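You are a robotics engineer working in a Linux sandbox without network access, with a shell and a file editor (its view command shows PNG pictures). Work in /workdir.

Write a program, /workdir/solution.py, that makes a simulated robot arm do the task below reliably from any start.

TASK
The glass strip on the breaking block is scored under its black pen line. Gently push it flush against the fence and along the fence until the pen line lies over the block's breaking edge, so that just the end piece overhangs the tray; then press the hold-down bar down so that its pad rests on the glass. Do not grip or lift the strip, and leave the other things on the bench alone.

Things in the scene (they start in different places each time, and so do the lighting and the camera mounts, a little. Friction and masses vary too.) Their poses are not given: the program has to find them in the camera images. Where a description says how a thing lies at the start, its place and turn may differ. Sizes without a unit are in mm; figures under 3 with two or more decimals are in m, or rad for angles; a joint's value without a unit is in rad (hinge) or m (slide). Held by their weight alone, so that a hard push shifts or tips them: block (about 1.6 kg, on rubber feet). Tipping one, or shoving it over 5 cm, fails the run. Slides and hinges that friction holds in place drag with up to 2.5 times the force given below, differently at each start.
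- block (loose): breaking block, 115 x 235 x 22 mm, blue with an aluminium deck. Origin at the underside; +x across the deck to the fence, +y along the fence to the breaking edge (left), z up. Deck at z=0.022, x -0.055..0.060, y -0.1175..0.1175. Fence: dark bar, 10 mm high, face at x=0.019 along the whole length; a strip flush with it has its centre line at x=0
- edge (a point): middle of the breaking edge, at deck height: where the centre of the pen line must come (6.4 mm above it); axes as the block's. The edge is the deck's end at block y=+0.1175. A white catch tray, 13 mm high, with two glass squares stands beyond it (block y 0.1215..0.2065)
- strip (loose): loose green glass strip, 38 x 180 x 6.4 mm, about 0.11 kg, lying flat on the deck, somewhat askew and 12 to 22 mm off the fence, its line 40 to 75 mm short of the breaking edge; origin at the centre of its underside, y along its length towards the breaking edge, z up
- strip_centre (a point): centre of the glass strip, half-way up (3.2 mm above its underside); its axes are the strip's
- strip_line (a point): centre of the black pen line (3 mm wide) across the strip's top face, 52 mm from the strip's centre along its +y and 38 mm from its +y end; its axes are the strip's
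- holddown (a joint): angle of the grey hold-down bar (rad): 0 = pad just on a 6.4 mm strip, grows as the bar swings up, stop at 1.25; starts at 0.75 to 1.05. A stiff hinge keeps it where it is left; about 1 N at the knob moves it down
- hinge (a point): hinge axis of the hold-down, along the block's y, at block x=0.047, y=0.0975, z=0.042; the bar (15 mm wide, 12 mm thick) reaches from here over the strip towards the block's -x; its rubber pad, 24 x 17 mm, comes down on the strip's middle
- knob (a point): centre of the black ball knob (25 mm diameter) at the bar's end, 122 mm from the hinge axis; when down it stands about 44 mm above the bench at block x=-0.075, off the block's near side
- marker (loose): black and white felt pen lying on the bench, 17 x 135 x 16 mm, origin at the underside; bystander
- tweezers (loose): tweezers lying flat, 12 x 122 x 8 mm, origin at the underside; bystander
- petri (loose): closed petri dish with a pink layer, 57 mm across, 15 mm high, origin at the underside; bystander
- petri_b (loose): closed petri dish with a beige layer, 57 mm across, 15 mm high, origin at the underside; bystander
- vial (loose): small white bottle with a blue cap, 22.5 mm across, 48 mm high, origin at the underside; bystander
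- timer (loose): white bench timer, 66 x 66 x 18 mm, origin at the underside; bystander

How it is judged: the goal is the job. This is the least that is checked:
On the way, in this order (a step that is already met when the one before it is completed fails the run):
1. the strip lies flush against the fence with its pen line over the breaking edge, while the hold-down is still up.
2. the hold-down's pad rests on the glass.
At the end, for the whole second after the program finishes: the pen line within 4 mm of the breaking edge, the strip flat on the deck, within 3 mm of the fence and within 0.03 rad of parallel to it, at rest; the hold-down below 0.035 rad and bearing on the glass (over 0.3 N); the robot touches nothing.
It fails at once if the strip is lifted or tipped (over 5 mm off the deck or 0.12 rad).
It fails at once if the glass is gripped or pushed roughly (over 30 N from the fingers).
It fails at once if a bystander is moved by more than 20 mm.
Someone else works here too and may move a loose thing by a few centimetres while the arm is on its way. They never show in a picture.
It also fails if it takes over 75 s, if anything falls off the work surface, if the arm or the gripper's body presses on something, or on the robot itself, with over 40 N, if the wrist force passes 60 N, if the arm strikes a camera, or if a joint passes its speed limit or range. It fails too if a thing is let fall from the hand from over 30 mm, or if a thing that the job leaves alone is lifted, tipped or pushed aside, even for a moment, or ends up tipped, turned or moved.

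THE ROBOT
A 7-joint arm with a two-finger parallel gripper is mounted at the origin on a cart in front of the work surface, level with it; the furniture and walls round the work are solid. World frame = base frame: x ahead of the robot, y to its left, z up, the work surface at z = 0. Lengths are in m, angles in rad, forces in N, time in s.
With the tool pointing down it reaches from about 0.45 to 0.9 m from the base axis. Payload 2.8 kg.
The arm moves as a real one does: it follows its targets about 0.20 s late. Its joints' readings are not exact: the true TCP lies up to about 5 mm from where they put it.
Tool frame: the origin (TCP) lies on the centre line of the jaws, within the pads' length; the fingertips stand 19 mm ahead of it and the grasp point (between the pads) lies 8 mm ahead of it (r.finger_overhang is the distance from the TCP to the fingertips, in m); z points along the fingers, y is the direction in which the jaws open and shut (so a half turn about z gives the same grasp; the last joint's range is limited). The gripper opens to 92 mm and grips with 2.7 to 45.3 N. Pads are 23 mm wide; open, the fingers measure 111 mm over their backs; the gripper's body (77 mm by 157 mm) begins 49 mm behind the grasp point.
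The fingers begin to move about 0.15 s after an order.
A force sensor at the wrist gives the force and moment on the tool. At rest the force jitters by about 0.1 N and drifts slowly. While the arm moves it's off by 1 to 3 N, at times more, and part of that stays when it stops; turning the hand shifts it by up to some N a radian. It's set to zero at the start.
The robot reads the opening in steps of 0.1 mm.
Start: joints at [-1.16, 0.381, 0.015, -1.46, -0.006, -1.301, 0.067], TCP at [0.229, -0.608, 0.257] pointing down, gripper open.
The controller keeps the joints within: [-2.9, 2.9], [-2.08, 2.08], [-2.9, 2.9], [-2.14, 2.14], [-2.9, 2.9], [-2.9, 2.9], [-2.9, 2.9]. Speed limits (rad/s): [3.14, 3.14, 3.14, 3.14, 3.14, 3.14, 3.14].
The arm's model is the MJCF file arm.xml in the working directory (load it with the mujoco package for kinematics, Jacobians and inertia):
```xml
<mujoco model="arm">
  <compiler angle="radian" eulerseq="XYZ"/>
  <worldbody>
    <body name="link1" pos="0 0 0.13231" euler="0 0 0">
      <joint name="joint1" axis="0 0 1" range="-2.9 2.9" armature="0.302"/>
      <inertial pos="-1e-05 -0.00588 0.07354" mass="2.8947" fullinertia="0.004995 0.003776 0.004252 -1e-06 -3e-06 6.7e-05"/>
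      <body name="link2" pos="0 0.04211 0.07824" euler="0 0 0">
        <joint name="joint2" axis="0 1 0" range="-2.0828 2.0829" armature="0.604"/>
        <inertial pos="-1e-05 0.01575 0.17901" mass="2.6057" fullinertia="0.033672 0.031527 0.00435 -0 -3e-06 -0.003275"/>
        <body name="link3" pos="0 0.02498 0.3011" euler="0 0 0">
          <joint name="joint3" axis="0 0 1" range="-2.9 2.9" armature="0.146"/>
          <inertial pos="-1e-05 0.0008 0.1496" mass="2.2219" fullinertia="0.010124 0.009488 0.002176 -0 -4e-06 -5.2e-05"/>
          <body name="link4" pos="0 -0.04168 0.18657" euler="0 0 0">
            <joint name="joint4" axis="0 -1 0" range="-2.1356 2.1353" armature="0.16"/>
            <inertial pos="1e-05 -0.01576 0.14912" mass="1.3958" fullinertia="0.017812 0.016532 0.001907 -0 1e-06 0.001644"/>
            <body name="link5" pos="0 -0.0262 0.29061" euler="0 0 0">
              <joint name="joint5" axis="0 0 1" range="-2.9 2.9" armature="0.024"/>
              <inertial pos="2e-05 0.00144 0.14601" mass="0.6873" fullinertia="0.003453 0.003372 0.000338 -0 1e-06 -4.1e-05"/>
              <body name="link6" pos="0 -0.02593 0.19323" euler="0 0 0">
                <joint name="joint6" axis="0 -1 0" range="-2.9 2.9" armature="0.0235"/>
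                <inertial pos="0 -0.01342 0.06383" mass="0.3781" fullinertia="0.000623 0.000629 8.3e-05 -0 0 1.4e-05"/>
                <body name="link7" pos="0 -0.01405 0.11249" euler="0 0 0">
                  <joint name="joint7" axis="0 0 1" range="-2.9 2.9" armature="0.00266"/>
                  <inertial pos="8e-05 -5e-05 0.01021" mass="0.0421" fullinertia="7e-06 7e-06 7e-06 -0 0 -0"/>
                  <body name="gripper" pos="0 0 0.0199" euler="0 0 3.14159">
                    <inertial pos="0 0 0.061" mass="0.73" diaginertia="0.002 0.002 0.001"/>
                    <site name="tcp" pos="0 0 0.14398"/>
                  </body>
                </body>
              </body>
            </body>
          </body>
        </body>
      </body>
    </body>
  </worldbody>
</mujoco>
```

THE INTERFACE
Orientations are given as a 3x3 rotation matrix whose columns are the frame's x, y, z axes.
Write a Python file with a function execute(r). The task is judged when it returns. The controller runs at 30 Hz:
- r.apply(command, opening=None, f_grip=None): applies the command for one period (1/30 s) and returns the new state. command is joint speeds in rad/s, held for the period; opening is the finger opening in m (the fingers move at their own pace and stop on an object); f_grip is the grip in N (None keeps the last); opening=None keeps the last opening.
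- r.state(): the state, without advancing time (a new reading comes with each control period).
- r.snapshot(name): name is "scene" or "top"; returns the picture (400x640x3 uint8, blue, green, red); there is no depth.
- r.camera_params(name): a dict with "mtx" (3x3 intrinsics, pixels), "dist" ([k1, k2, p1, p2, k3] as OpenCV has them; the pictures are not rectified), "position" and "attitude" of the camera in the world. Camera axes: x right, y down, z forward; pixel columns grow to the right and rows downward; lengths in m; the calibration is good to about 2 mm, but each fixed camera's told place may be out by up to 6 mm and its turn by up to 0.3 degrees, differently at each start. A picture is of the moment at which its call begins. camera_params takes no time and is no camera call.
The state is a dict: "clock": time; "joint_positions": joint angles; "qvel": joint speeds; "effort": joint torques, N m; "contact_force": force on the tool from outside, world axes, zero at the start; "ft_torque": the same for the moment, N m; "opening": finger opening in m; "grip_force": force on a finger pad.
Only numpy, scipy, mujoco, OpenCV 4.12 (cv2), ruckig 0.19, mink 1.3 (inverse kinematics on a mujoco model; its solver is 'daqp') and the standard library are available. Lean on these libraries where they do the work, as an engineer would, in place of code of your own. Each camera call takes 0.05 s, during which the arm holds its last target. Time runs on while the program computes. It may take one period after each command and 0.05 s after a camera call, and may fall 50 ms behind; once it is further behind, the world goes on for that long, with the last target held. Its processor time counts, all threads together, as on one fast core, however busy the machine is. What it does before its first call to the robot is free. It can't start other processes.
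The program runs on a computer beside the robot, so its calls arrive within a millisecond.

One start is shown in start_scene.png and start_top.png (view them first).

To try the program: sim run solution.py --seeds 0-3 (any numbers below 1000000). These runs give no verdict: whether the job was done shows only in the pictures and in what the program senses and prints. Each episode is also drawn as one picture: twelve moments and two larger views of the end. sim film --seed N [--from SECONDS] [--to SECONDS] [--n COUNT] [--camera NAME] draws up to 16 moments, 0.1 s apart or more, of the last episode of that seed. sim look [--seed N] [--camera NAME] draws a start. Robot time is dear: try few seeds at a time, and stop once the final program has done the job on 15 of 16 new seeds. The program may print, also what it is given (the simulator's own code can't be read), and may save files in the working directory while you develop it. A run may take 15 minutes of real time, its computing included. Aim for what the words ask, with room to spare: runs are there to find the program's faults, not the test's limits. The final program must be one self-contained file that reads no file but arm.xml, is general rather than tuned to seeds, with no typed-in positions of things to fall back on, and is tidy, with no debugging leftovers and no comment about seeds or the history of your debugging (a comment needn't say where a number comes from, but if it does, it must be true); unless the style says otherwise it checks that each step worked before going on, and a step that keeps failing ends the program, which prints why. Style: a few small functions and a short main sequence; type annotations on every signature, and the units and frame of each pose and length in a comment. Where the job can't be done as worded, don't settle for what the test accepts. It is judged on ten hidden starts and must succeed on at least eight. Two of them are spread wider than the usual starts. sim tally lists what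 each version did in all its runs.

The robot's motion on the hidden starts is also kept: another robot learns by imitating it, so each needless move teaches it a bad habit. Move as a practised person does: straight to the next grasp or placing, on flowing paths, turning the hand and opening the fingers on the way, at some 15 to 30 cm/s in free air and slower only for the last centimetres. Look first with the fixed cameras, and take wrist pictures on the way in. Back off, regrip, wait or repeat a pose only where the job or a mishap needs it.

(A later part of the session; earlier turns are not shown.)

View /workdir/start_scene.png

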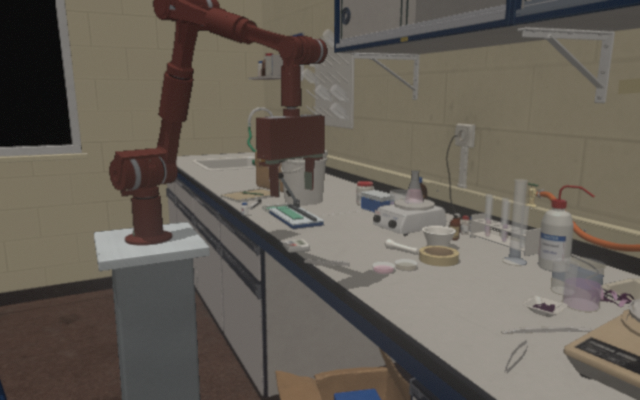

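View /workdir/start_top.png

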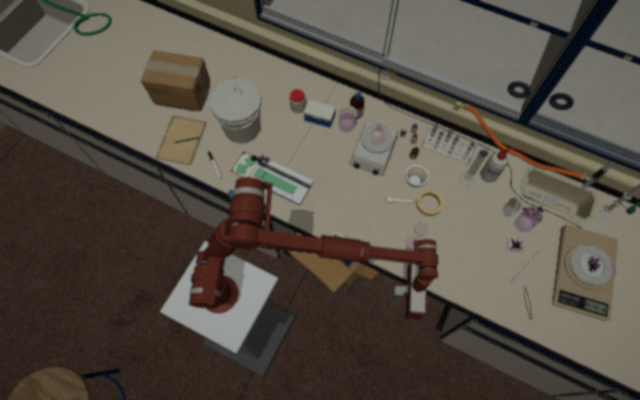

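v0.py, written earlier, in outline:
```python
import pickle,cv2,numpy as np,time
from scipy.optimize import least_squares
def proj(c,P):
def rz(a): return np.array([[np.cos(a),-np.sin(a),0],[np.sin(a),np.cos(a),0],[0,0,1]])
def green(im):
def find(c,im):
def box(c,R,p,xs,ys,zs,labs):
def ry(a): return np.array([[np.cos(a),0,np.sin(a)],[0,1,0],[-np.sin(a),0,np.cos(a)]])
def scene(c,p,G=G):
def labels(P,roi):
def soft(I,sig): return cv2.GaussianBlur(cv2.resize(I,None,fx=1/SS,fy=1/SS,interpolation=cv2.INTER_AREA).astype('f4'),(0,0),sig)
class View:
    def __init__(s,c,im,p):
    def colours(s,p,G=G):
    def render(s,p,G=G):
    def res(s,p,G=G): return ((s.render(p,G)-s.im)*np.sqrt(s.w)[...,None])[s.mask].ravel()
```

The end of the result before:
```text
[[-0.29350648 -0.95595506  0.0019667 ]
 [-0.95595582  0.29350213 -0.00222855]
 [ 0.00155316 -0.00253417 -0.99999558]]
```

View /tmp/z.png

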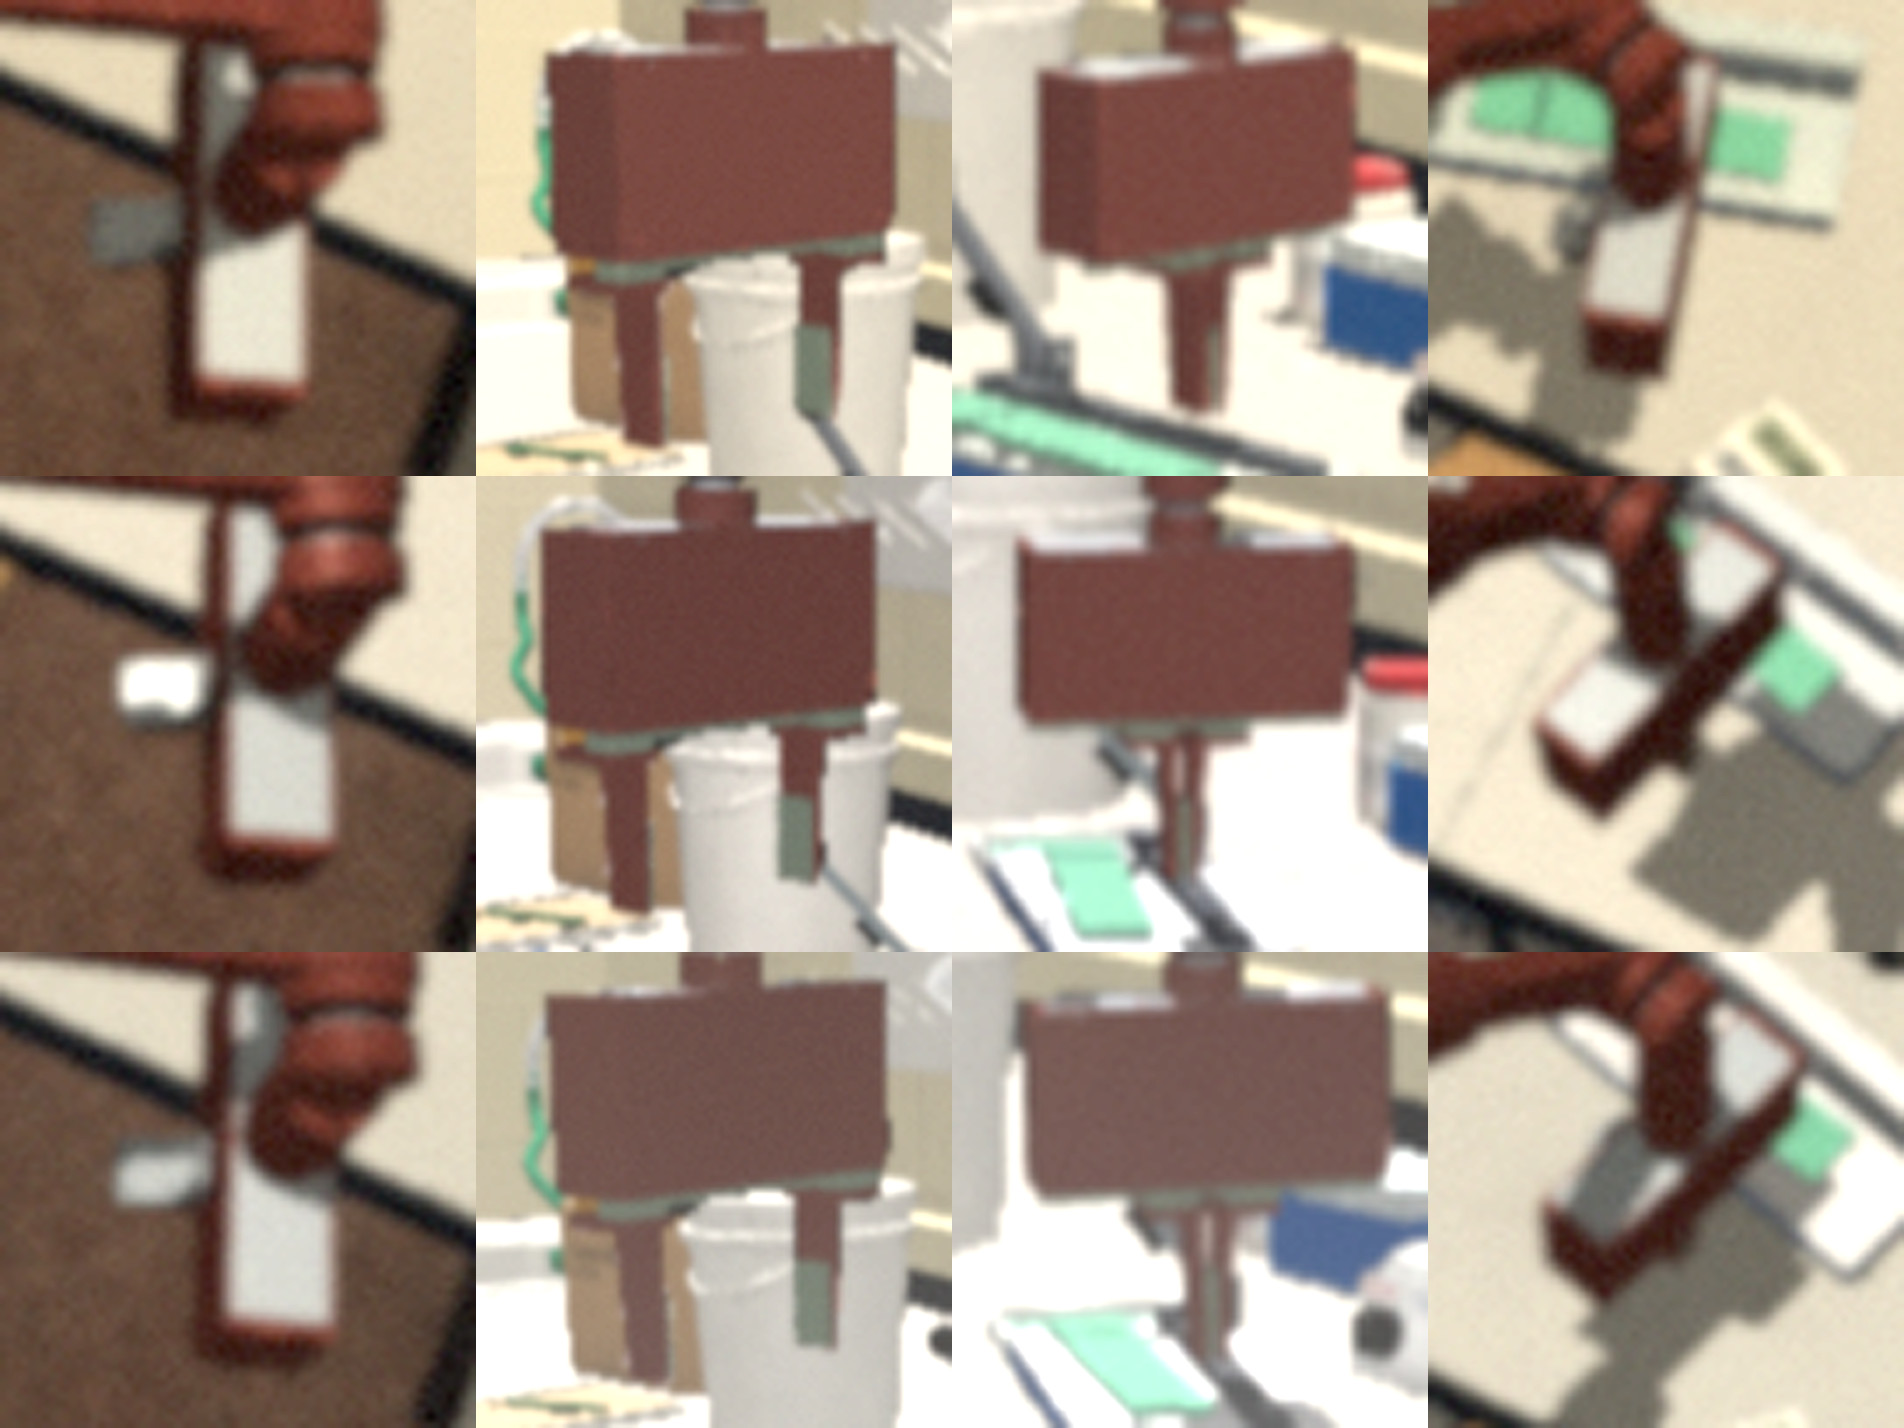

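```bash
cd /workdir; cat > /tmp/vis.py <<'E'
import sys; sys.path.insert(0,'.')
from v0 import *
import mujoco,mink
m=mujoco.MjModel.from_xml_path('arm.xml');cfg=mink.Configuration(m)
c=pickle.load(open('data/s0.pkl','rb'))['top'][0]
D=np.array([[0,-1,0],[-1,0,0],[0,0,-1.]])
def ik(p,R,j3):
    cfg.update(np.array([0,.4,j3,-1.8,0,-1,1.5]))
    t=mink.FrameTask('tcp','site',1,.3); t.set_target(mink.SE3.from_rotation_and_translation(mink.SO3.from_matrix(R),p-.019*R[:,2]))
    po=mink.PostureTask(m,[0,0,.05,0,0,0,0]); po.set_target(np.array([0,0,j3,0,0,0,0.]))
    for i in range(60): cfg.integrate_inplace(mink.solve_ik(cfg,[t,po],.03,'daqp',1e-6),.03)
    return np.linalg.norm(t.compute_error(cfg)[:3])
def clear(P):
    a,b=cfg.data.body('link4').xpos,cfg.data.body('link6').xpos
    a=cfg.data.body('link5').xpos; z=cfg.data.body('link5').xmat.reshape(3,3)[:,2]
    pts=a+np.linspace(-.29,.19,40)[:,None]*z; d=c['position']-P; d/=np.linalg.norm(d)
    return np.linalg.norm(np.cross(pts-P,d),axis=1).min()
for x in(.46,.55,.66):
  for y in(-.26,0.02):
    for a in(-.4,0,.4):
      o=np.array([x,y,0]);R=rz(a); out=[]
      rmin=min(np.hypot(*(o+R@k)[:2]) for k in([-.075,.0975,0],[-.06,0,0]))
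      lean=np.clip((.47-rmin)/.295,0,.35)
      for j3 in(-.3,0,.3,.6):
        e=ik(o+R@[-.01,-.06,.025],R@ry(lean)@D,j3)
        out.append('%3d %3d'%(1e3*clear(o+R@[0,.0935,.028]),1e3*clear(o+R@[0,.131,.028])))
      e=ik(o+R@[-.075,.0975,.056],R@ry(lean)@D,0);q4=cfg.q[3]; e=ik(o+R@[-.06,0,.022],R@ry(lean)@D,0)
      print(x,y,a,round(lean,2),' | '.join(out),round(q4,2),cfg.q.round(2))
E
python /tmp/vis.py
```

```text
0.46 -0.26 -0.4 0.06  47  27 |  33  11 |  19   4 |   4  21 -2.09 [-0.44  0.33  0.   -2.07 -0.   -0.81  1.53]
0.46 -0.26 0 0.18 102  89 |  79  63 |  53  34 |  23   1 -2.1 [-0.44  0.39 -0.   -2.   -0.1  -0.92  1.19]
0.46 -0.26 0.4 0.22 152 147 | 125 116 |  93  80 |  56  38 -2.14 [-0.43  0.41  0.   -1.98 -0.21 -0.91  0.88]
0.46 0.02 -0.4 0.21  52  28 |  38  14 |  24   0 |  12  12 -2.01 [ 0.13  0.3  -0.   -2.12  0.14 -0.91  2.01]
0.46 0.02 0 0.24  87  68 |  66  45 |  42  20 |  14   9 -2.09 [ 0.13  0.31  0.   -2.11  0.04 -0.95  1.68]
0.46 0.02 0.4 0.35 141 128 | 109  93 |  69  50 |  20  19 -2.12 [ 0.15  0.38  0.   -2.05 -0.1  -1.05  1.39]
0.55 -0.26 -0.4 0.0  42  20 |  27   5 |  12  12 |   4  31 -1.93 [-0.37  0.42 -0.   -1.92 -0.   -0.8   1.6 ]
0.55 -0.26 0 0.0  72  58 |  51  34 |  28   8 |   2  21 -2.01 [-0.41  0.43 -0.   -1.9  -0.   -0.8   1.16]
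0.55 -0.26 0.4 0.0 110 104 |  85  75 |  55  41 |  20   3 -2.05 [-0.45  0.46  0.   -1.87 -0.   -0.82  0.72]
0.55 0.02 -0.4 0.0  40  15 |  31   6 |  22   4 |  11  14 -1.93 [ 0.17  0.34 -0.   -2.05  0.   -0.75  2.14]
0.55 0.02 0 0.0  59  40 |  43  21 |  25   2 |   4  20 -2.04 [ 0.12  0.33 -0.   -2.06  0.   -0.75  1.69]
0.55 0.02 0.4 0.07 100  87 |  74  58 |  44  25 |   7  14 -2.09 [ 0.09  0.37  0.   -2.01 -0.03 -0.83  1.28]
0.66 -0.26 -0.4 0.0  43  20 |  26   3 |   8  18 |  12  40 -1.65 [-0.31  0.58  0.   -1.66 -0.   -0.9   1.66]
0.66 -0.26 0 0.0  67  50 |  44  24 |  17   6 |  13  39 -1.75 [-0.35  0.59 -0.   -1.64 -0.   -0.91  1.22]
0.66 -0.26 0.4 0.0 100  91 |  73  60 |  39  22 |   1  20 -1.8 [-0.38  0.61  0.   -1.61 -0.   -0.92  0.79]
0.66 0.02 -0.4 0.0  45  20 |  33   7 |  18   7 |   2  24 -1.65 [ 0.14  0.51 -0.   -1.77  0.   -0.85  2.11]
0.66 0.02 0 0.0  60  39 |  39  17 |  14  10 |  16  42 -1.78 [ 0.1   0.51  0.   -1.79 -0.   -0.85  1.67]
0.66 0.02 0.4 0.0  86  71 |  58  40 |  23   3 |  17  41 -1.88 [ 0.06  0.51  0.   -1.78  0.   -0.85  1.23]
```

```bash
cd /workdir; cat > v1.py <<'E'
import pickle,cv2,numpy as np,time,glob,mujoco,mink
from v0 import proj,rz,ry,find
cv2.setNumThreads(1)
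SS=5
G=dict(fw=.0325,z0=.002,z1=.0192,hx0=.038,hx1=.0532,hy=.0154,hz=.054,tx0=-.055,tx1=.05,ty=.2065,ax=.0255,ay=.1545,aa=-.5,bx=-.0226,by=.168,ba=.28,sq=.019,
 gx0=-.023,gx1=.023,gy=.0785,gz0=.066,gz1=.143,rim=.003,rimy=.004)
def pose(R,p): T=np.eye(4);T[:3,:3]=R;T[:3,3]=p;return T
def parts(p,hand,G):
    B=pose(rz(p[2]),[p[0],p[1],0]); S=B@pose(rz(p[5]),[p[3],p[4],.022]); H=B@pose(ry(p[6]),[.047,.0975,.042]); q=G['sq']
    L=[(B,(G['tx0'],G['tx1']),(.1215,G['ty']),(0,.013),(1,1,2)),
    (B@pose(rz(G['aa']),[G['ax'],G['ay'],0]),(-q,q),(-q,q),(.003,.0094),(3,3,4)),
    (B@pose(rz(G['ba']),[G['bx'],G['by'],0]),(-q,q),(-q,q),(.003,.0094),(3,3,4)),
    (B,(-.055,.06),(-.1175,.1175),(G['z0'],.022),(5,5,6)),
    (B,(.019,G['fw']),(-.1175,.1175),(.022,.032),(7,7,8)),
    (S,(-.019,.019),(-.09,.09),(0,.0064),(3,3,9)),
    (S,(-.019,.019),(.0505,.0535),(.0063,.0064),(10,10,10)),
    (B,(G['hx0'],G['hx1']),(.0975-G['hy'],.0975+G['hy']),(.022,G['hz']),(11,11,11)),
    (H,(-.115,0),(-.0075,.0075),(-.006,.006),(11,11,12))]
    K=H@[-.122,0,.002,1]
    T=pose(np.eye(3),[p[7],p[8],0])@hand; r=G['rim'];ry_=G['rimy']
    M=[(T,(-G['gy'],G['gy']),(G['gx0'],G['gx1']),(G['gz0'],G['gz1']),(14,15,16)),(T,(-G['gy']+ry_,G['gy']-ry_),(G['gx0']+r,G['gx1']-r),(G['gz1']-.0001,G['gz1']),(17,17,17))]
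    return L+M,K[:3]
NL=18
FACES=np.array([(0,1,3,2),(4,6,7,5),(0,4,5,1),(2,3,7,6),(0,2,6,4),(1,5,7,3)])
IDX=np.array([(i,j,k) for i in(0,1) for j in(0,1) for k in(0,1)])
OPP=np.array([[1,1,1],[-1,2,-1],[-1,0,1.]]); OPP=(OPP/np.linalg.norm(OPP,axis=1,keepdims=True)).astype('f4')
class Pic:
    def __init__(s,c,im,hand,p,usehand):
        s.c=c;s.hand=hand;s.usehand=usehand
        uv=s.corners(p,G)[1][:None if usehand else -2].reshape(-1,2); s.a=uv.min(0).astype(int)-8;b=uv.max(0).astype(int)+8
        s.bgr=im[s.a[1]:b[1],s.a[0]:b[0]].astype('f4'); s.im=s.bgr@OPP.T; s.w=np.ones_like(s.im)
        s.red=s.bgr[...,2]>1.35*s.bgr[...,1]+3
    def corners(s,p,G):
        P,K=parts(p,s.hand,G); T=np.array([x[0] for x in P]); E=np.array([x[1:4] for x in P])
        V=E[:,[0,1,2],IDX]@T[:,:3,:3].transpose(0,2,1)+T[:,None,:3,3]
        return P,proj(s.c,V),K
    def fine(s,uv): return np.round(((uv-s.a+.5)*SS-.5)*16).astype('i4')
    def labels(s,p,G):
        P,uv,K=s.corners(p,G); Q=s.fine(uv)[:,FACES]; u=uv[:,FACES]; e,f=u[:,:,1]-u[:,:,0],u[:,:,2]-u[:,:,1]
        vis=e[...,0]*f[...,1]<e[...,1]*f[...,0]
        L=np.zeros((s.im.shape[0]*SS,s.im.shape[1]*SS),'u1')
        for i,x in enumerate(P):
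            if i==len(P)-2: cv2.circle(L,s.fine(proj(s.c,K)).tolist(),int(16*SS*.0125*s.c['mtx'][0,0]/np.linalg.norm(K-s.c['position'])),13,-1,8,4)
            for k in np.flatnonzero(vis[i]): cv2.fillConvexPoly(L,Q[i,k],x[4][k//2],8,4)
        return L
    def soft(s,I): return cv2.GaussianBlur(cv2.resize(I,s.im.shape[1::-1],interpolation=cv2.INTER_AREA).astype('f4'),(0,0),.98)
    def colours(s,p,G,scale):
        L=s.labels(p,G); A=np.stack([s.soft(cv2.compare(L,k,0))/255 for k in range(NL)],-1)
        dil=lambda m,n:cv2.dilate(m.astype('u1'),np.ones((n,n),'u1'))>0
        hand=A[...,14:].sum(-1)>.3
        hid=dil(s.red&~dil(hand,7),5).astype('u1')
        T=pose(np.eye(3),[p[7],p[8],0])@s.hand
        for a,b,r in(((0,0,.15),(0,0,.3),.036),((0,.04,.09),(0,.04,.11),.026),((0,0,0),(0,0,.02),.02)):
            uv=proj(s.c,np.array([a,b])@T[:3,:3].T+T[:3,3])-s.a
            cv2.line(hid,*np.round(uv).astype(int).tolist(),1,int(2*r/.0037))
        if not s.usehand: hid|=dil(hand,7)
        s.mask=dil(A[...,0]<.5,7)&(hid==0)
        B=s.B=A[s.mask].astype(float); y=s.im[s.mask]
        for it in range(2):
            w=s.w[s.mask]; s.Ni=[np.linalg.inv(B.T@(B*w[:,[k]])+.02*np.eye(NL)) for k in range(3)]
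            s.col=np.stack([s.Ni[k]@(B.T@(y[:,k]*w[:,k])+.02*y[:,k].mean()) for k in range(3)],1)
            e=A@s.col-s.im; s.e=e
            s.w=(1/(1+(e/(scale*np.array([1.5,1,1])))**2)).astype('f4')
        s.lut=np.zeros((1,256,3),'u1'); s.lut[0,:NL]=(s.col@OPP).round().clip(0,255)
    def render(s,p,G): return s.soft(cv2.LUT(cv2.merge([s.labels(p,G)]*3),s.lut))
    def res(s,p,G): return (s.render(p,G)@OPP.T-s.im)[s.mask]
    def normal(s,J,r):
        H=0;g=0;w=s.w[s.mask]
        for k in range(3):
            Jk=J[:,k]; Jk=Jk-s.B@(s.Ni[k]@(s.B.T@(Jk*w[:,[k]])))
            H=H+Jk.T@(Jk*w[:,[k]]); g=g+Jk.T@(r[:,k]*w[:,k])
        return H,g
STEP=np.array([.0012,.0012,.012,.0012,.0012,.014,.012,.0012,.0012])
def fit(v,p,idx,scales,G=G):
    p=p.copy();I=np.diag(STEP)
    for sc in scales:
        v.colours(p,G,sc); r=v.e[v.mask]
        J=np.stack([(v.res(p+I[i],G)-v.res(p-I[i],G))/2 for i in idx],-1)
        H,g=v.normal(J,r); d=-np.linalg.solve(H+30*np.eye(len(idx)),g); p[idx]+=np.clip(1.3*d,-4,4)*STEP[idx]
    return p,np.log1p((v.e[v.mask]/6)**2).mean()
m=mujoco.MjModel.from_xml_path('arm.xml');cfg=mink.Configuration(m)
D=np.array([[0,-1,0],[-1,0,0],[0,0,-1.]])
def handpose(s):
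    cfg.update(s['joint_positions']); return cfg.get_transform_frame_to_world('tcp','site').as_matrix()@pose(D.T,[0,0,.019])
SC=[60,40,25,15,10,8,6,6,6,6]
def first(c,im,hand):
    _,x,y,a=find(c,im); o=np.array([x,y,0])-rz(a)@[-.017,.008,0]
    p=np.array([*o[:2],a,-.017,.008,0,.9,0,0]); v=Pic(c,im,hand,p,False)
    return (v,*fit(v,p,list(range(7)),SC))
def show(V,name='/tmp/z.png',n=3):
    t=[np.hstack([cv2.resize(cv2.copyMakeBorder(z,0,120,0,130,0)[:90,:105],None,fx=3,fy=3,interpolation=0) for z in (v.bgr,v.render(p,G)*(.4+.6*v.mask[...,None]))]) for v,p,*_ in V]
    t+=[t[0]*0]*(-len(t)%n); cv2.imwrite(name,cv2.convertScaleAbs(np.vstack([np.hstack(t[i:i+n]) for i in range(0,len(t),n)]),alpha=1.3))
np.set_printoptions(precision=4,suppress=True,linewidth=170)
def calib(V,keys,n):
    st={k:(.04 if k in('aa','ba') else .001) for k in keys}
    for it in range(n):
        H=g=0
        for x in V:
            v=x[0]; x[1],e=fit(v,x[1],x[2],[6]); v.colours(x[1],G,6); I=np.diag(STEP)
            J=np.stack([(v.res(x[1],{**G,k:G[k]+st[k]})-v.res(x[1],{**G,k:G[k]-st[k]}))/2 for k in keys]+[(v.res(x[1]+I[i],G)-v.res(x[1]-I[i],G))/2 for i in x[2]],-1)
            h,gg=v.normal(J,v.e[v.mask]); k=len(keys); X=h[:k,k:]@np.linalg.inv(h[k:,k:]+30*np.eye(len(x[2])))
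            H=H+h[:k,:k]-X@h[k:,:k]; g=g+gg[:k]-X@gg[k:]
        d=-np.linalg.solve(H+300*np.eye(len(keys)),g)
        for k,x in zip(keys,d): G[k]+=float(np.clip(1.5*x,-2,2))*st[k]
        print({k:round(G[k],4) for k in keys})
if __name__=='__main__':
    V=[]
    for i in range(12):
        d=pickle.load(open(f'data/s{i}.pkl','rb')); t=time.time(); v,p,e=first(*d['top'][:2],handpose(d['s'])); print(i,p,e,time.time()-t); V.append([v,p,list(range(7))])
    calib(V,'fw z0 hx0 hx1 hy hz tx0 tx1 ty ax ay aa bx by ba sq'.split(),8)
    for v in V: print(v[1])
    W=[]
    for f in sorted(glob.glob('data/p1_*')):
        cams,p,log,pics=pickle.load(open(f,'rb'))
        for t,c,s,im in pics:
            if c!='top':continue
            if t=='start': v,p0,e=first(cams[c],im,handpose(s)); print(p0); continue
            if t=='fly': continue
            v=Pic(cams[c],im,handpose(s),p0,True); p,e=fit(v,p0,[7,8],SC); print(t,p[7:],e); W.append([v,p,[7,8]])
    calib(W,'gx1 gy gz0 rim rimy'.split(),5)
    show(V[:9]+W[1::3]+W[:2])
E
time python v1.py
```

View /tmp/z.png

```text
Traceback (most recent call last):
  File "/workdir/v1.py", line 109, in <module>
    d=pickle.load(open(f'data/s{i}.pkl','rb')); t=time.time(); v,p,e=first(*d['top'][:2],handpose(d['s'])); print(i,p,e,time.time()-t); V.append([v,p,list(range(7))])
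                                                                     ~~~~~^^^^^^^^^^^^^^^^^^^^^^^^^^^^^^^^
  File "/workdir/v1.py", line 89, in first
    return (v,*fit(v,p,list(range(7)),SC))
               ~~~^^^^^^^^^^^^^^^^^^^^^^^
  File "/workdir/v1.py", line 77, in fit
    v.colours(p,G,sc); r=v.e[v.mask]
    ~~~~~~~~~^^^^^^^^
  File "/workdir/v1.py", line 48, in colours
    L=s.labels(p,G); A=np.stack([s.soft(cv2.compare(L,k,0))/255 for k in range(NL)],-1)
  File "/workdir/v1.py", line 44, in labels
    for k in np.flatnonzero(vis[i]): cv2.fillConvexPoly(L,Q[i,k],x[4][k//2],8,4)
                                     ~~~~~~~~~~~~~~~~~~^^^^^^^^^^^^^^^^^^^^^^^^^
cv2.error: OpenCV(4.12.0) /io/opencv/modules/imgproc/src/drawing.cpp:2404: error: (-215:Assertion failed) points.checkVector(2, CV_32S) >= 0 in function 'fillConvexPoly'


real	0m1.022s
user	0m1.397s
sys	0m0.115s
```

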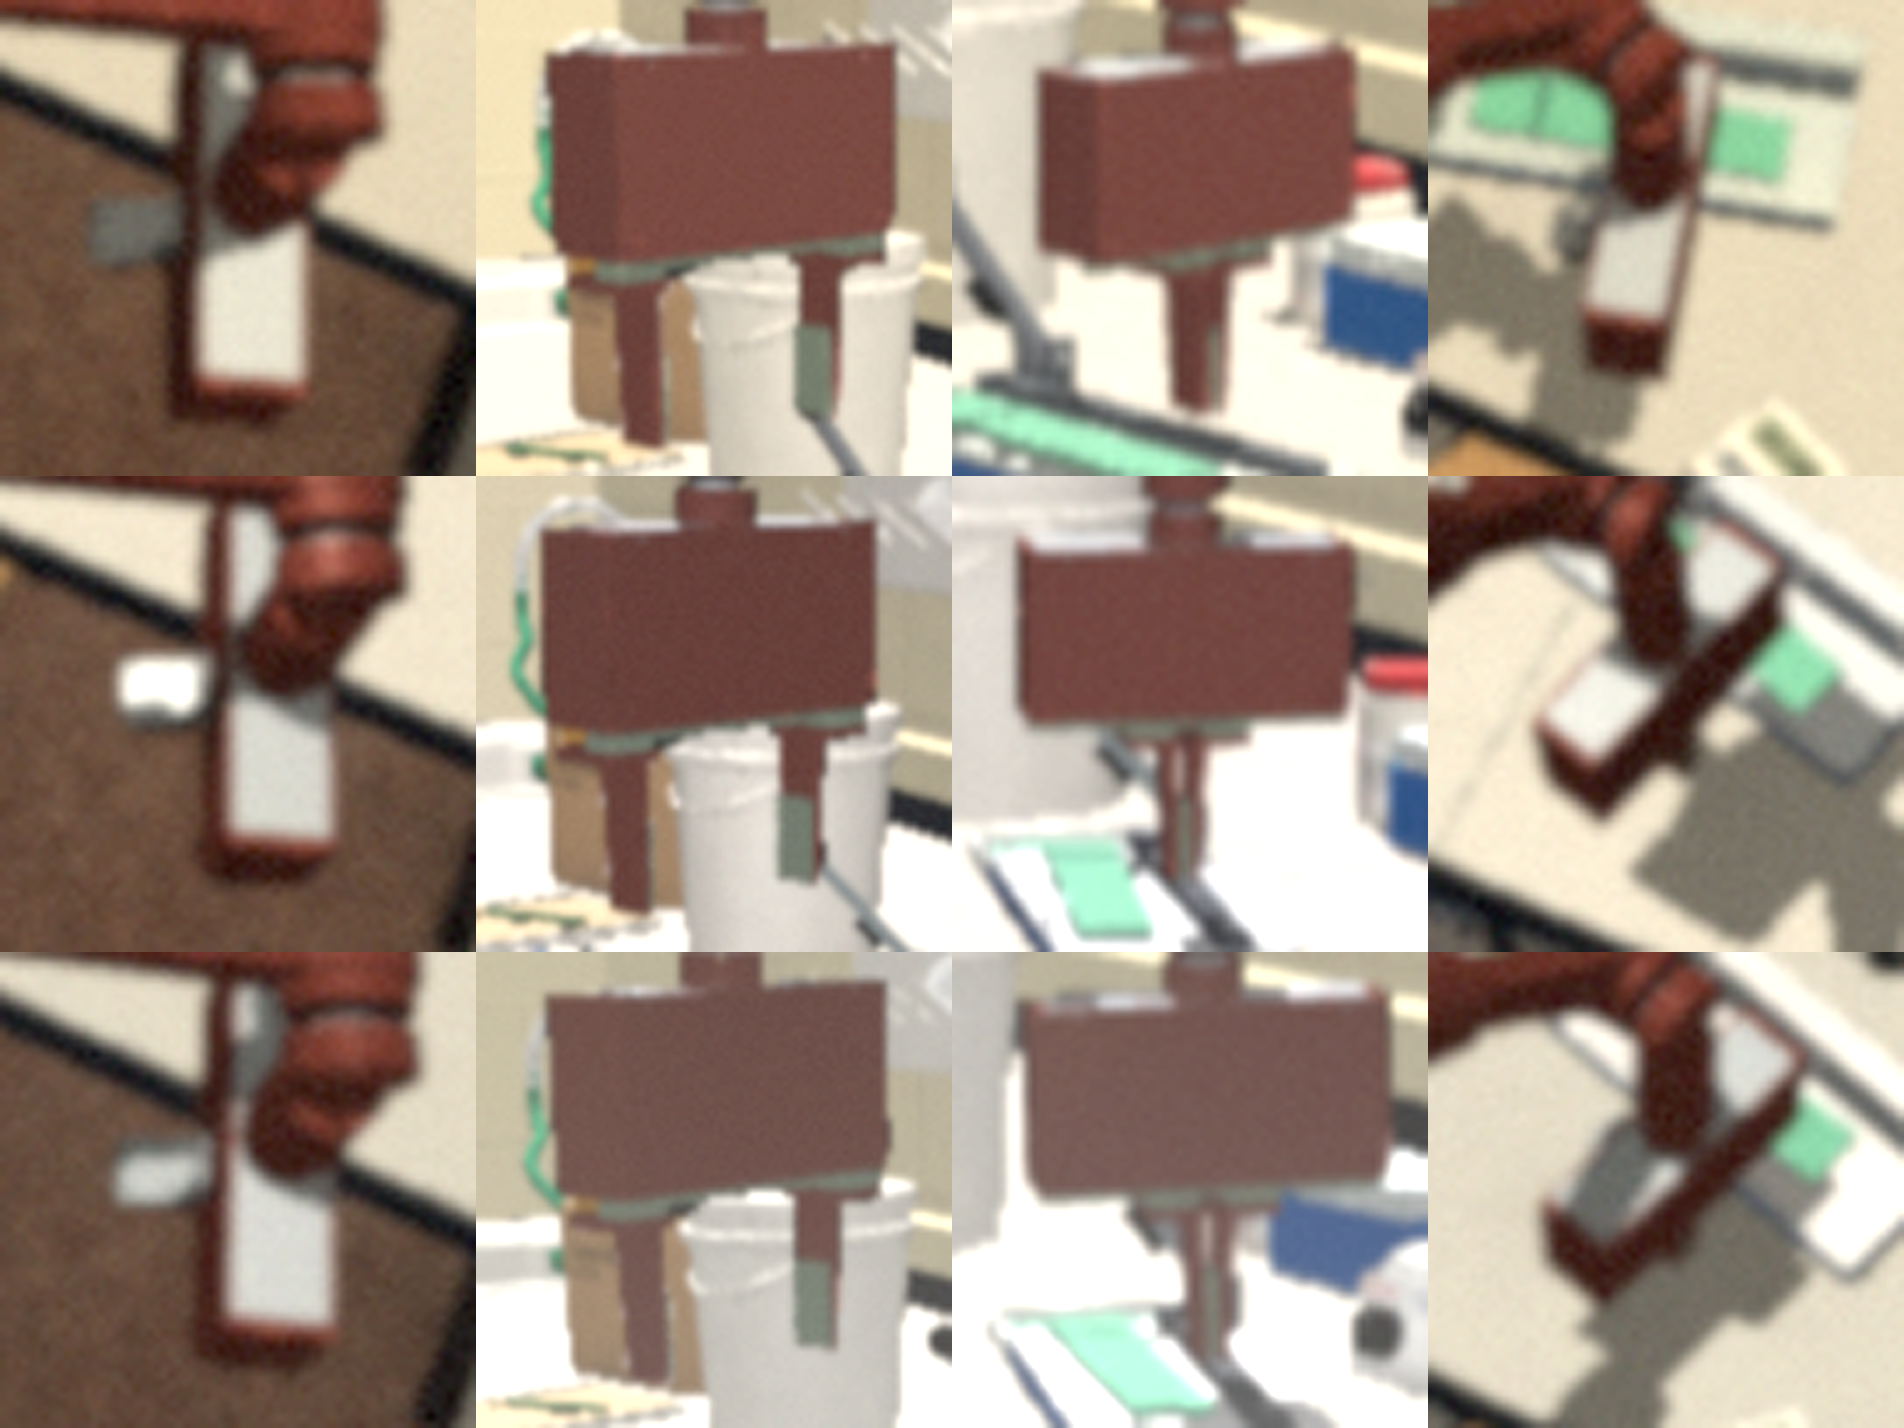

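```bash
cd /workdir; export OPENBLAS_NUM_THREADS=1; sed -i 's/Q=s.fine(uv)\[:,FACES\]/Q=np.ascontiguousarray(s.fine(uv)[:,FACES])/' v1.py; time python v1.py
cat > /tmp/hand.py <<'E'
import sys; sys.path.insert(0,'.')
from v1 import *
import v0
from scipy.optimize import least_squares
def ren(c,T,g,a,shape):
    L=np.zeros((shape[0]*8,shape[1]*8),'u1')
    def f(V,l):
        uv=proj(c,np.array(V)@T[:3,:3].T+T[:3,3])+g[:2]*300
        cv2.fillConvexPoly(L,cv2.convexHull(np.round(((uv-a+.5)*8-.5)*16).astype('i4')),l,8,4)
    f([(x*g[6],y*.0115,0) for x in(-1,1) for y in(-1,1)]+[(x*g[7],y*.0115,.055) for x in(-1,1) for y in(-1,1)],1)
    f([(x*g[2],y*g[3]+g[8],z) for x in(-1,1) for y in(-1,1) for z in g[4:6]],2)
    f([(x*g[2],y*g[3]+g[8],g[5]) for x in(-1,1) for y in(-1,1)],0)
    return np.stack([cv2.GaussianBlur(cv2.resize(cv2.compare(L,k,0),shape[::-1],interpolation=3).astype('f4')/255,(0,0),1) for k in range(3)],-1).reshape(-1,3)
for f in sorted(glob.glob('data/p1_*')):
    cams,p,log,pics=pickle.load(open(f,'rb')); c=cams['scene']
    for t,k,s,im in pics:
        if k!='scene' or t not in('touch','side','a'): continue
        T=handpose(s); a=proj(c,T[:3,3]+[0,0,.07]).astype(int)-34; z=im[a[1]:a[1]+68,a[0]:a[0]+68].astype(float)
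        y=np.clip(z[...,2]-1.08*z[...,1],0,None).ravel(); y0=y
        def r(g): A=ren(c,T,g*1e-3,a,(68,68)); return A@np.linalg.lstsq(A,y,rcond=None)[0]-y
        jac=lambda g:np.stack([(r(g+e)-r(g-e))/2 for e in np.eye(9)],1)
        o=least_squares(r,[0,0,78.5,23,66,143,8,12,0],jac,loss='soft_l1',f_scale=3); print(t,o.x.round(1))
E
python /tmp/hand.py
```

View /tmp/z.png

```text
0 [ 0.5505 -0.1349  0.2645 -0.0201  0.006  -0.0185  0.9078  0.      0.    ] 0.29798298797431033 0.523331880569458
1 [ 0.5965 -0.1922 -0.2971 -0.015   0.0222  0.0455  0.9251  0.      0.    ] 0.27886230204894163 0.8645522594451904
2 [ 0.5883 -0.2253  0.0491 -0.023   0.0058 -0.074   0.9718  0.      0.    ] 0.24401082753848696 0.8115048408508301
3 [ 0.5835 -0.0613 -0.2502 -0.0171  0.0155 -0.0991  0.8472  0.      0.    ] 0.36468270282303195 0.6318714618682861
4 [ 0.501  -0.0169 -0.1345 -0.0231  0.0036 -0.0933  0.7581  0.      0.    ] 0.2868108283148504 0.5426661968231201
5 [ 0.5824 -0.1792 -0.2597 -0.0173  0.0038 -0.0669  1.0062  0.      0.    ] 0.2585895602259561 0.5713999271392822
6 [ 0.5326 -0.1728  0.1536 -0.0148  0.0225  0.0936  0.7809  0.      0.    ] 0.356017481180608 0.5218579769134521
7 [ 0.4991 -0.048   0.1692 -0.0144  0.0056 -0.0287  0.7871  0.      0.    ] 0.29665300670396105 0.5270788669586182
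8 [ 0.6466 -0.0412 -0.0767 -0.0128  0.0124 -0.0328  0.9455  0.      0.    ] 0.2485575550259101 0.5296673774719238
9 [ 0.4947 -0.0997 -0.1641 -0.0203  0.0212  0.0606  0.9981  0.      0.    ] 0.281005785444346 0.5398273468017578
10 [ 0.5192 -0.0154 -0.2871 -0.0207  0.0215 -0.0798  1.0524  0.      0.    ] 0.47723755023038683 0.5449857711791992
11 [ 0.5585 -0.2385 -0.2167 -0.019  -0.0046  0.0711  0.871   0.      0.    ] 0.25308795779596027 0.5548973083496094
{'fw': 0.0328, 'z0': 0.0021, 'hx0': 0.038, 'hx1': 0.0532, 'hy': 0.0151, 'hz': 0.052, 'tx0': -0.0532, 'tx1': 0.048, 'ty': 0.2045, 'ax': 0.0256, 'ay': 0.1561, 'aa': -0.5033, 'bx': -0.0231, 'by': 0.17, 'ba': 0.3177, 'sq': 0.018}
{'fw': 0.0329, 'z0': 0.0017, 'hx0': 0.0379, 'hx1': 0.0532, 'hy': 0.015, 'hz': 0.0502, 'tx0': -0.0529, 'tx1': 0.046, 'ty': 0.2025, 'ax': 0.0256, 'ay': 0.1564, 'aa': -0.4996, 'bx': -0.0227, 'by': 0.1703, 'ba': 0.3112, 'sq': 0.0181}
{'fw': 0.0328, 'z0': 0.0009, 'hx0': 0.0378, 'hx1': 0.0531, 'hy': 0.015, 'hz': 0.0493, 'tx0': -0.0529, 'tx1': 0.044, 'ty': 0.2005, 'ax': 0.0255, 'ay': 0.1564, 'aa': -0.5086, 'bx': -0.0227, 'by': 0.1704, 'ba': 0.3107, 'sq': 0.0182}
{'fw': 0.0328, 'z0': 0.001, 'hx0': 0.0378, 'hx1': 0.0532, 'hy': 0.0151, 'hz': 0.0487, 'tx0': -0.0527, 'tx1': 0.0426, 'ty': 0.1991, 'ax': 0.0255, 'ay': 0.1564, 'aa': -0.4905, 'bx': -0.0227, 'by': 0.1703, 'ba': 0.3119, 'sq': 0.0183}
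{'fw': 0.0328, 'z0': 0.0007, 'hx0': 0.0378, 'hx1': 0.0532, 'hy': 0.0151, 'hz': 0.0483, 'tx0': -0.0528, 'tx1': 0.042, 'ty': 0.1985, 'ax': 0.0253, 'ay': 0.1563, 'aa': -0.5026, 'bx': -0.0228, 'by': 0.1702, 'ba': 0.3093, 'sq': 0.0183}
{'fw': 0.0328, 'z0': 0.0007, 'hx0': 0.0377, 'hx1': 0.0532, 'hy': 0.0152, 'hz': 0.048, 'tx0': -0.0528, 'tx1': 0.0419, 'ty': 0.1982, 'ax': 0.0254, 'ay': 0.1563, 'aa': -0.4941, 'bx': -0.0228, 'by': 0.1701, 'ba': 0.303, 'sq': 0.0184}
{'fw': 0.0328, 'z0': 0.0005, 'hx0': 0.0377, 'hx1': 0.0532, 'hy': 0.0152, 'hz': 0.048, 'tx0': -0.0528, 'tx1': 0.0418, 'ty': 0.198, 'ax': 0.0253, 'ay': 0.1563, 'aa': -0.5027, 'bx': -0.0229, 'by': 0.1701, 'ba': 0.3046, 'sq': 0.0184}
{'fw': 0.0329, 'z0': 0.0009, 'hx0': 0.0378, 'hx1': 0.0532, 'hy': 0.0152, 'hz': 0.048, 'tx0': -0.0527, 'tx1': 0.0418, 'ty': 0.1979, 'ax': 0.0254, 'ay': 0.1563, 'aa': -0.4964, 'bx': -0.0228, 'by': 0.1701, 'ba': 0.3014, 'sq': 0.0184}
[ 0.5507 -0.1347  0.2655 -0.0199  0.0058 -0.0193  0.9048  0.      0.    ]
[ 0.5963 -0.1927 -0.2962 -0.0147  0.0232  0.0433  0.9228  0.      0.    ]
[ 0.5883 -0.226   0.0499 -0.0226  0.0066 -0.0752  0.9702  0.      0.    ]
[ 0.5839 -0.0613 -0.2506 -0.0168  0.0159 -0.1008  0.836   0.      0.    ]
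[ 0.5011 -0.0168 -0.1343 -0.0229  0.0039 -0.0963  0.7568  0.      0.    ]
[ 0.5826 -0.1794 -0.2593 -0.0169  0.0045 -0.0679  1.0034  0.      0.    ]
[ 0.5327 -0.1733  0.1584 -0.0146  0.0231  0.0885  0.761   0.      0.    ]
[ 0.4992 -0.0477  0.1689 -0.0144  0.0052 -0.0284  0.784   0.      0.    ]
[ 0.6466 -0.041  -0.0752 -0.0124  0.0126 -0.0336  0.9461  0.      0.    ]
[ 0.4949 -0.0998 -0.1639 -0.02    0.0217  0.058   0.9934  0.      0.    ]
[ 0.5188 -0.0164 -0.2866 -0.0206  0.0237 -0.0773  1.0476  0.      0.    ]
[ 0.5588 -0.2381 -0.2172 -0.0189 -0.0052  0.072   0.8648  0.      0.    ]
[ 0.5506 -0.1346  0.2652 -0.0198  0.0057 -0.0192  0.9035  0.      0.    ]
a [0.0009 0.0154] 0.43430743288950596
hover [-0.0009  0.0156] 0.48847105738254026
end0 [0.0028 0.0135] 0.6253604060566625
end1 [0.0012 0.0144] 0.6109084963626465
side [0.0002 0.0153] 0.39721165200257846
touch [-0.0015  0.0155] 0.3762718610559352
knob [0.0035 0.0162] 0.3608907016381915
[ 0.5839 -0.0613 -0.2503 -0.0168  0.0158 -0.101   0.8363  0.      0.    ]
a [0.0155 0.0109] 0.6670075689872144
hover [0.015 0.011] 0.690941817477807
end0 [0.0164 0.0105] 0.5290656519975326
end1 [-0.01   -0.0026] 0.9435094743247643
side [0.0148 0.011 ] 0.5578955509447494
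touch [0.014  0.0107] 0.5807550109530313
knob [0.0162 0.0123] 0.7892935669921666
[ 0.5962 -0.1927 -0.2974 -0.0145  0.0233  0.0447  0.9226  0.      0.    ]
a [0.0138 0.0055] 0.622971224273951
hover [0.0139 0.0054] 0.5749353656589249
end0 [0.0137 0.0023] 0.8552886945879593
end1 [0.0067 0.004 ] 0.9161748265423922
side [0.0136 0.006 ] 0.550509206781671
touch [-0.0115 -0.0031] 0.5863231369844184
knob [0.0164 0.0063] 0.5711395636102727
{'gx1': 0.0217, 'gy': 0.0785, 'gz0': 0.0665, 'rim': 0.003, 'rimy': 0.0056}
{'gx1': 0.021, 'gy': 0.0785, 'gz0': 0.0666, 'rim': 0.0024, 'rimy': 0.006}
{'gx1': 0.0204, 'gy': 0.0785, 'gz0': 0.0663, 'rim': 0.0019, 'rimy': 0.0059}
{'gx1': 0.0202, 'gy': 0.0784, 'gz0': 0.0661, 'rim': 0.0017, 'rimy': 0.0057}
{'gx1': 0.02, 'gy': 0.0784, 'gz0': 0.0659, 'rim': 0.0016, 'rimy': 0.0056}
a [ -1.8 -11.   75.1 -20.4  73.9 152.8  -0.2 -11.8  -5.5]
side [ -0.8 -11.   74.   24.6  74.3 152.7   0.    9.6  -1. ]
touch [ -0.3  -8.9  73.5  22.   75.9 154.7   5.3   6.8  -1.4]
a [ -2.8  15.1  71.6  43.  100.6 210.6  25.9  14.6  24.9]
side [-15.2  33.   75.1  93.4 125.4 239.4  81.1 -66.9  31.2]
touch [  3.  -58.8  76.3  71.   11.7 133.4  23.5 -88.5 107.1]
a [ -6.8  15.9  70.5 -31.2 113.6 188.8  -0.1  20.7 -60.7]
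side [ -0.1 -17.8  73.7 -28.8  77.9 155.3  -1.5  13.3 -20.5]
touch [  0.1 -17.6  73.5 -33.4  78.2 155.7   0.   12.7 -12.7]

real	0m24.017s
user	0m23.676s
sys	0m0.272s
```

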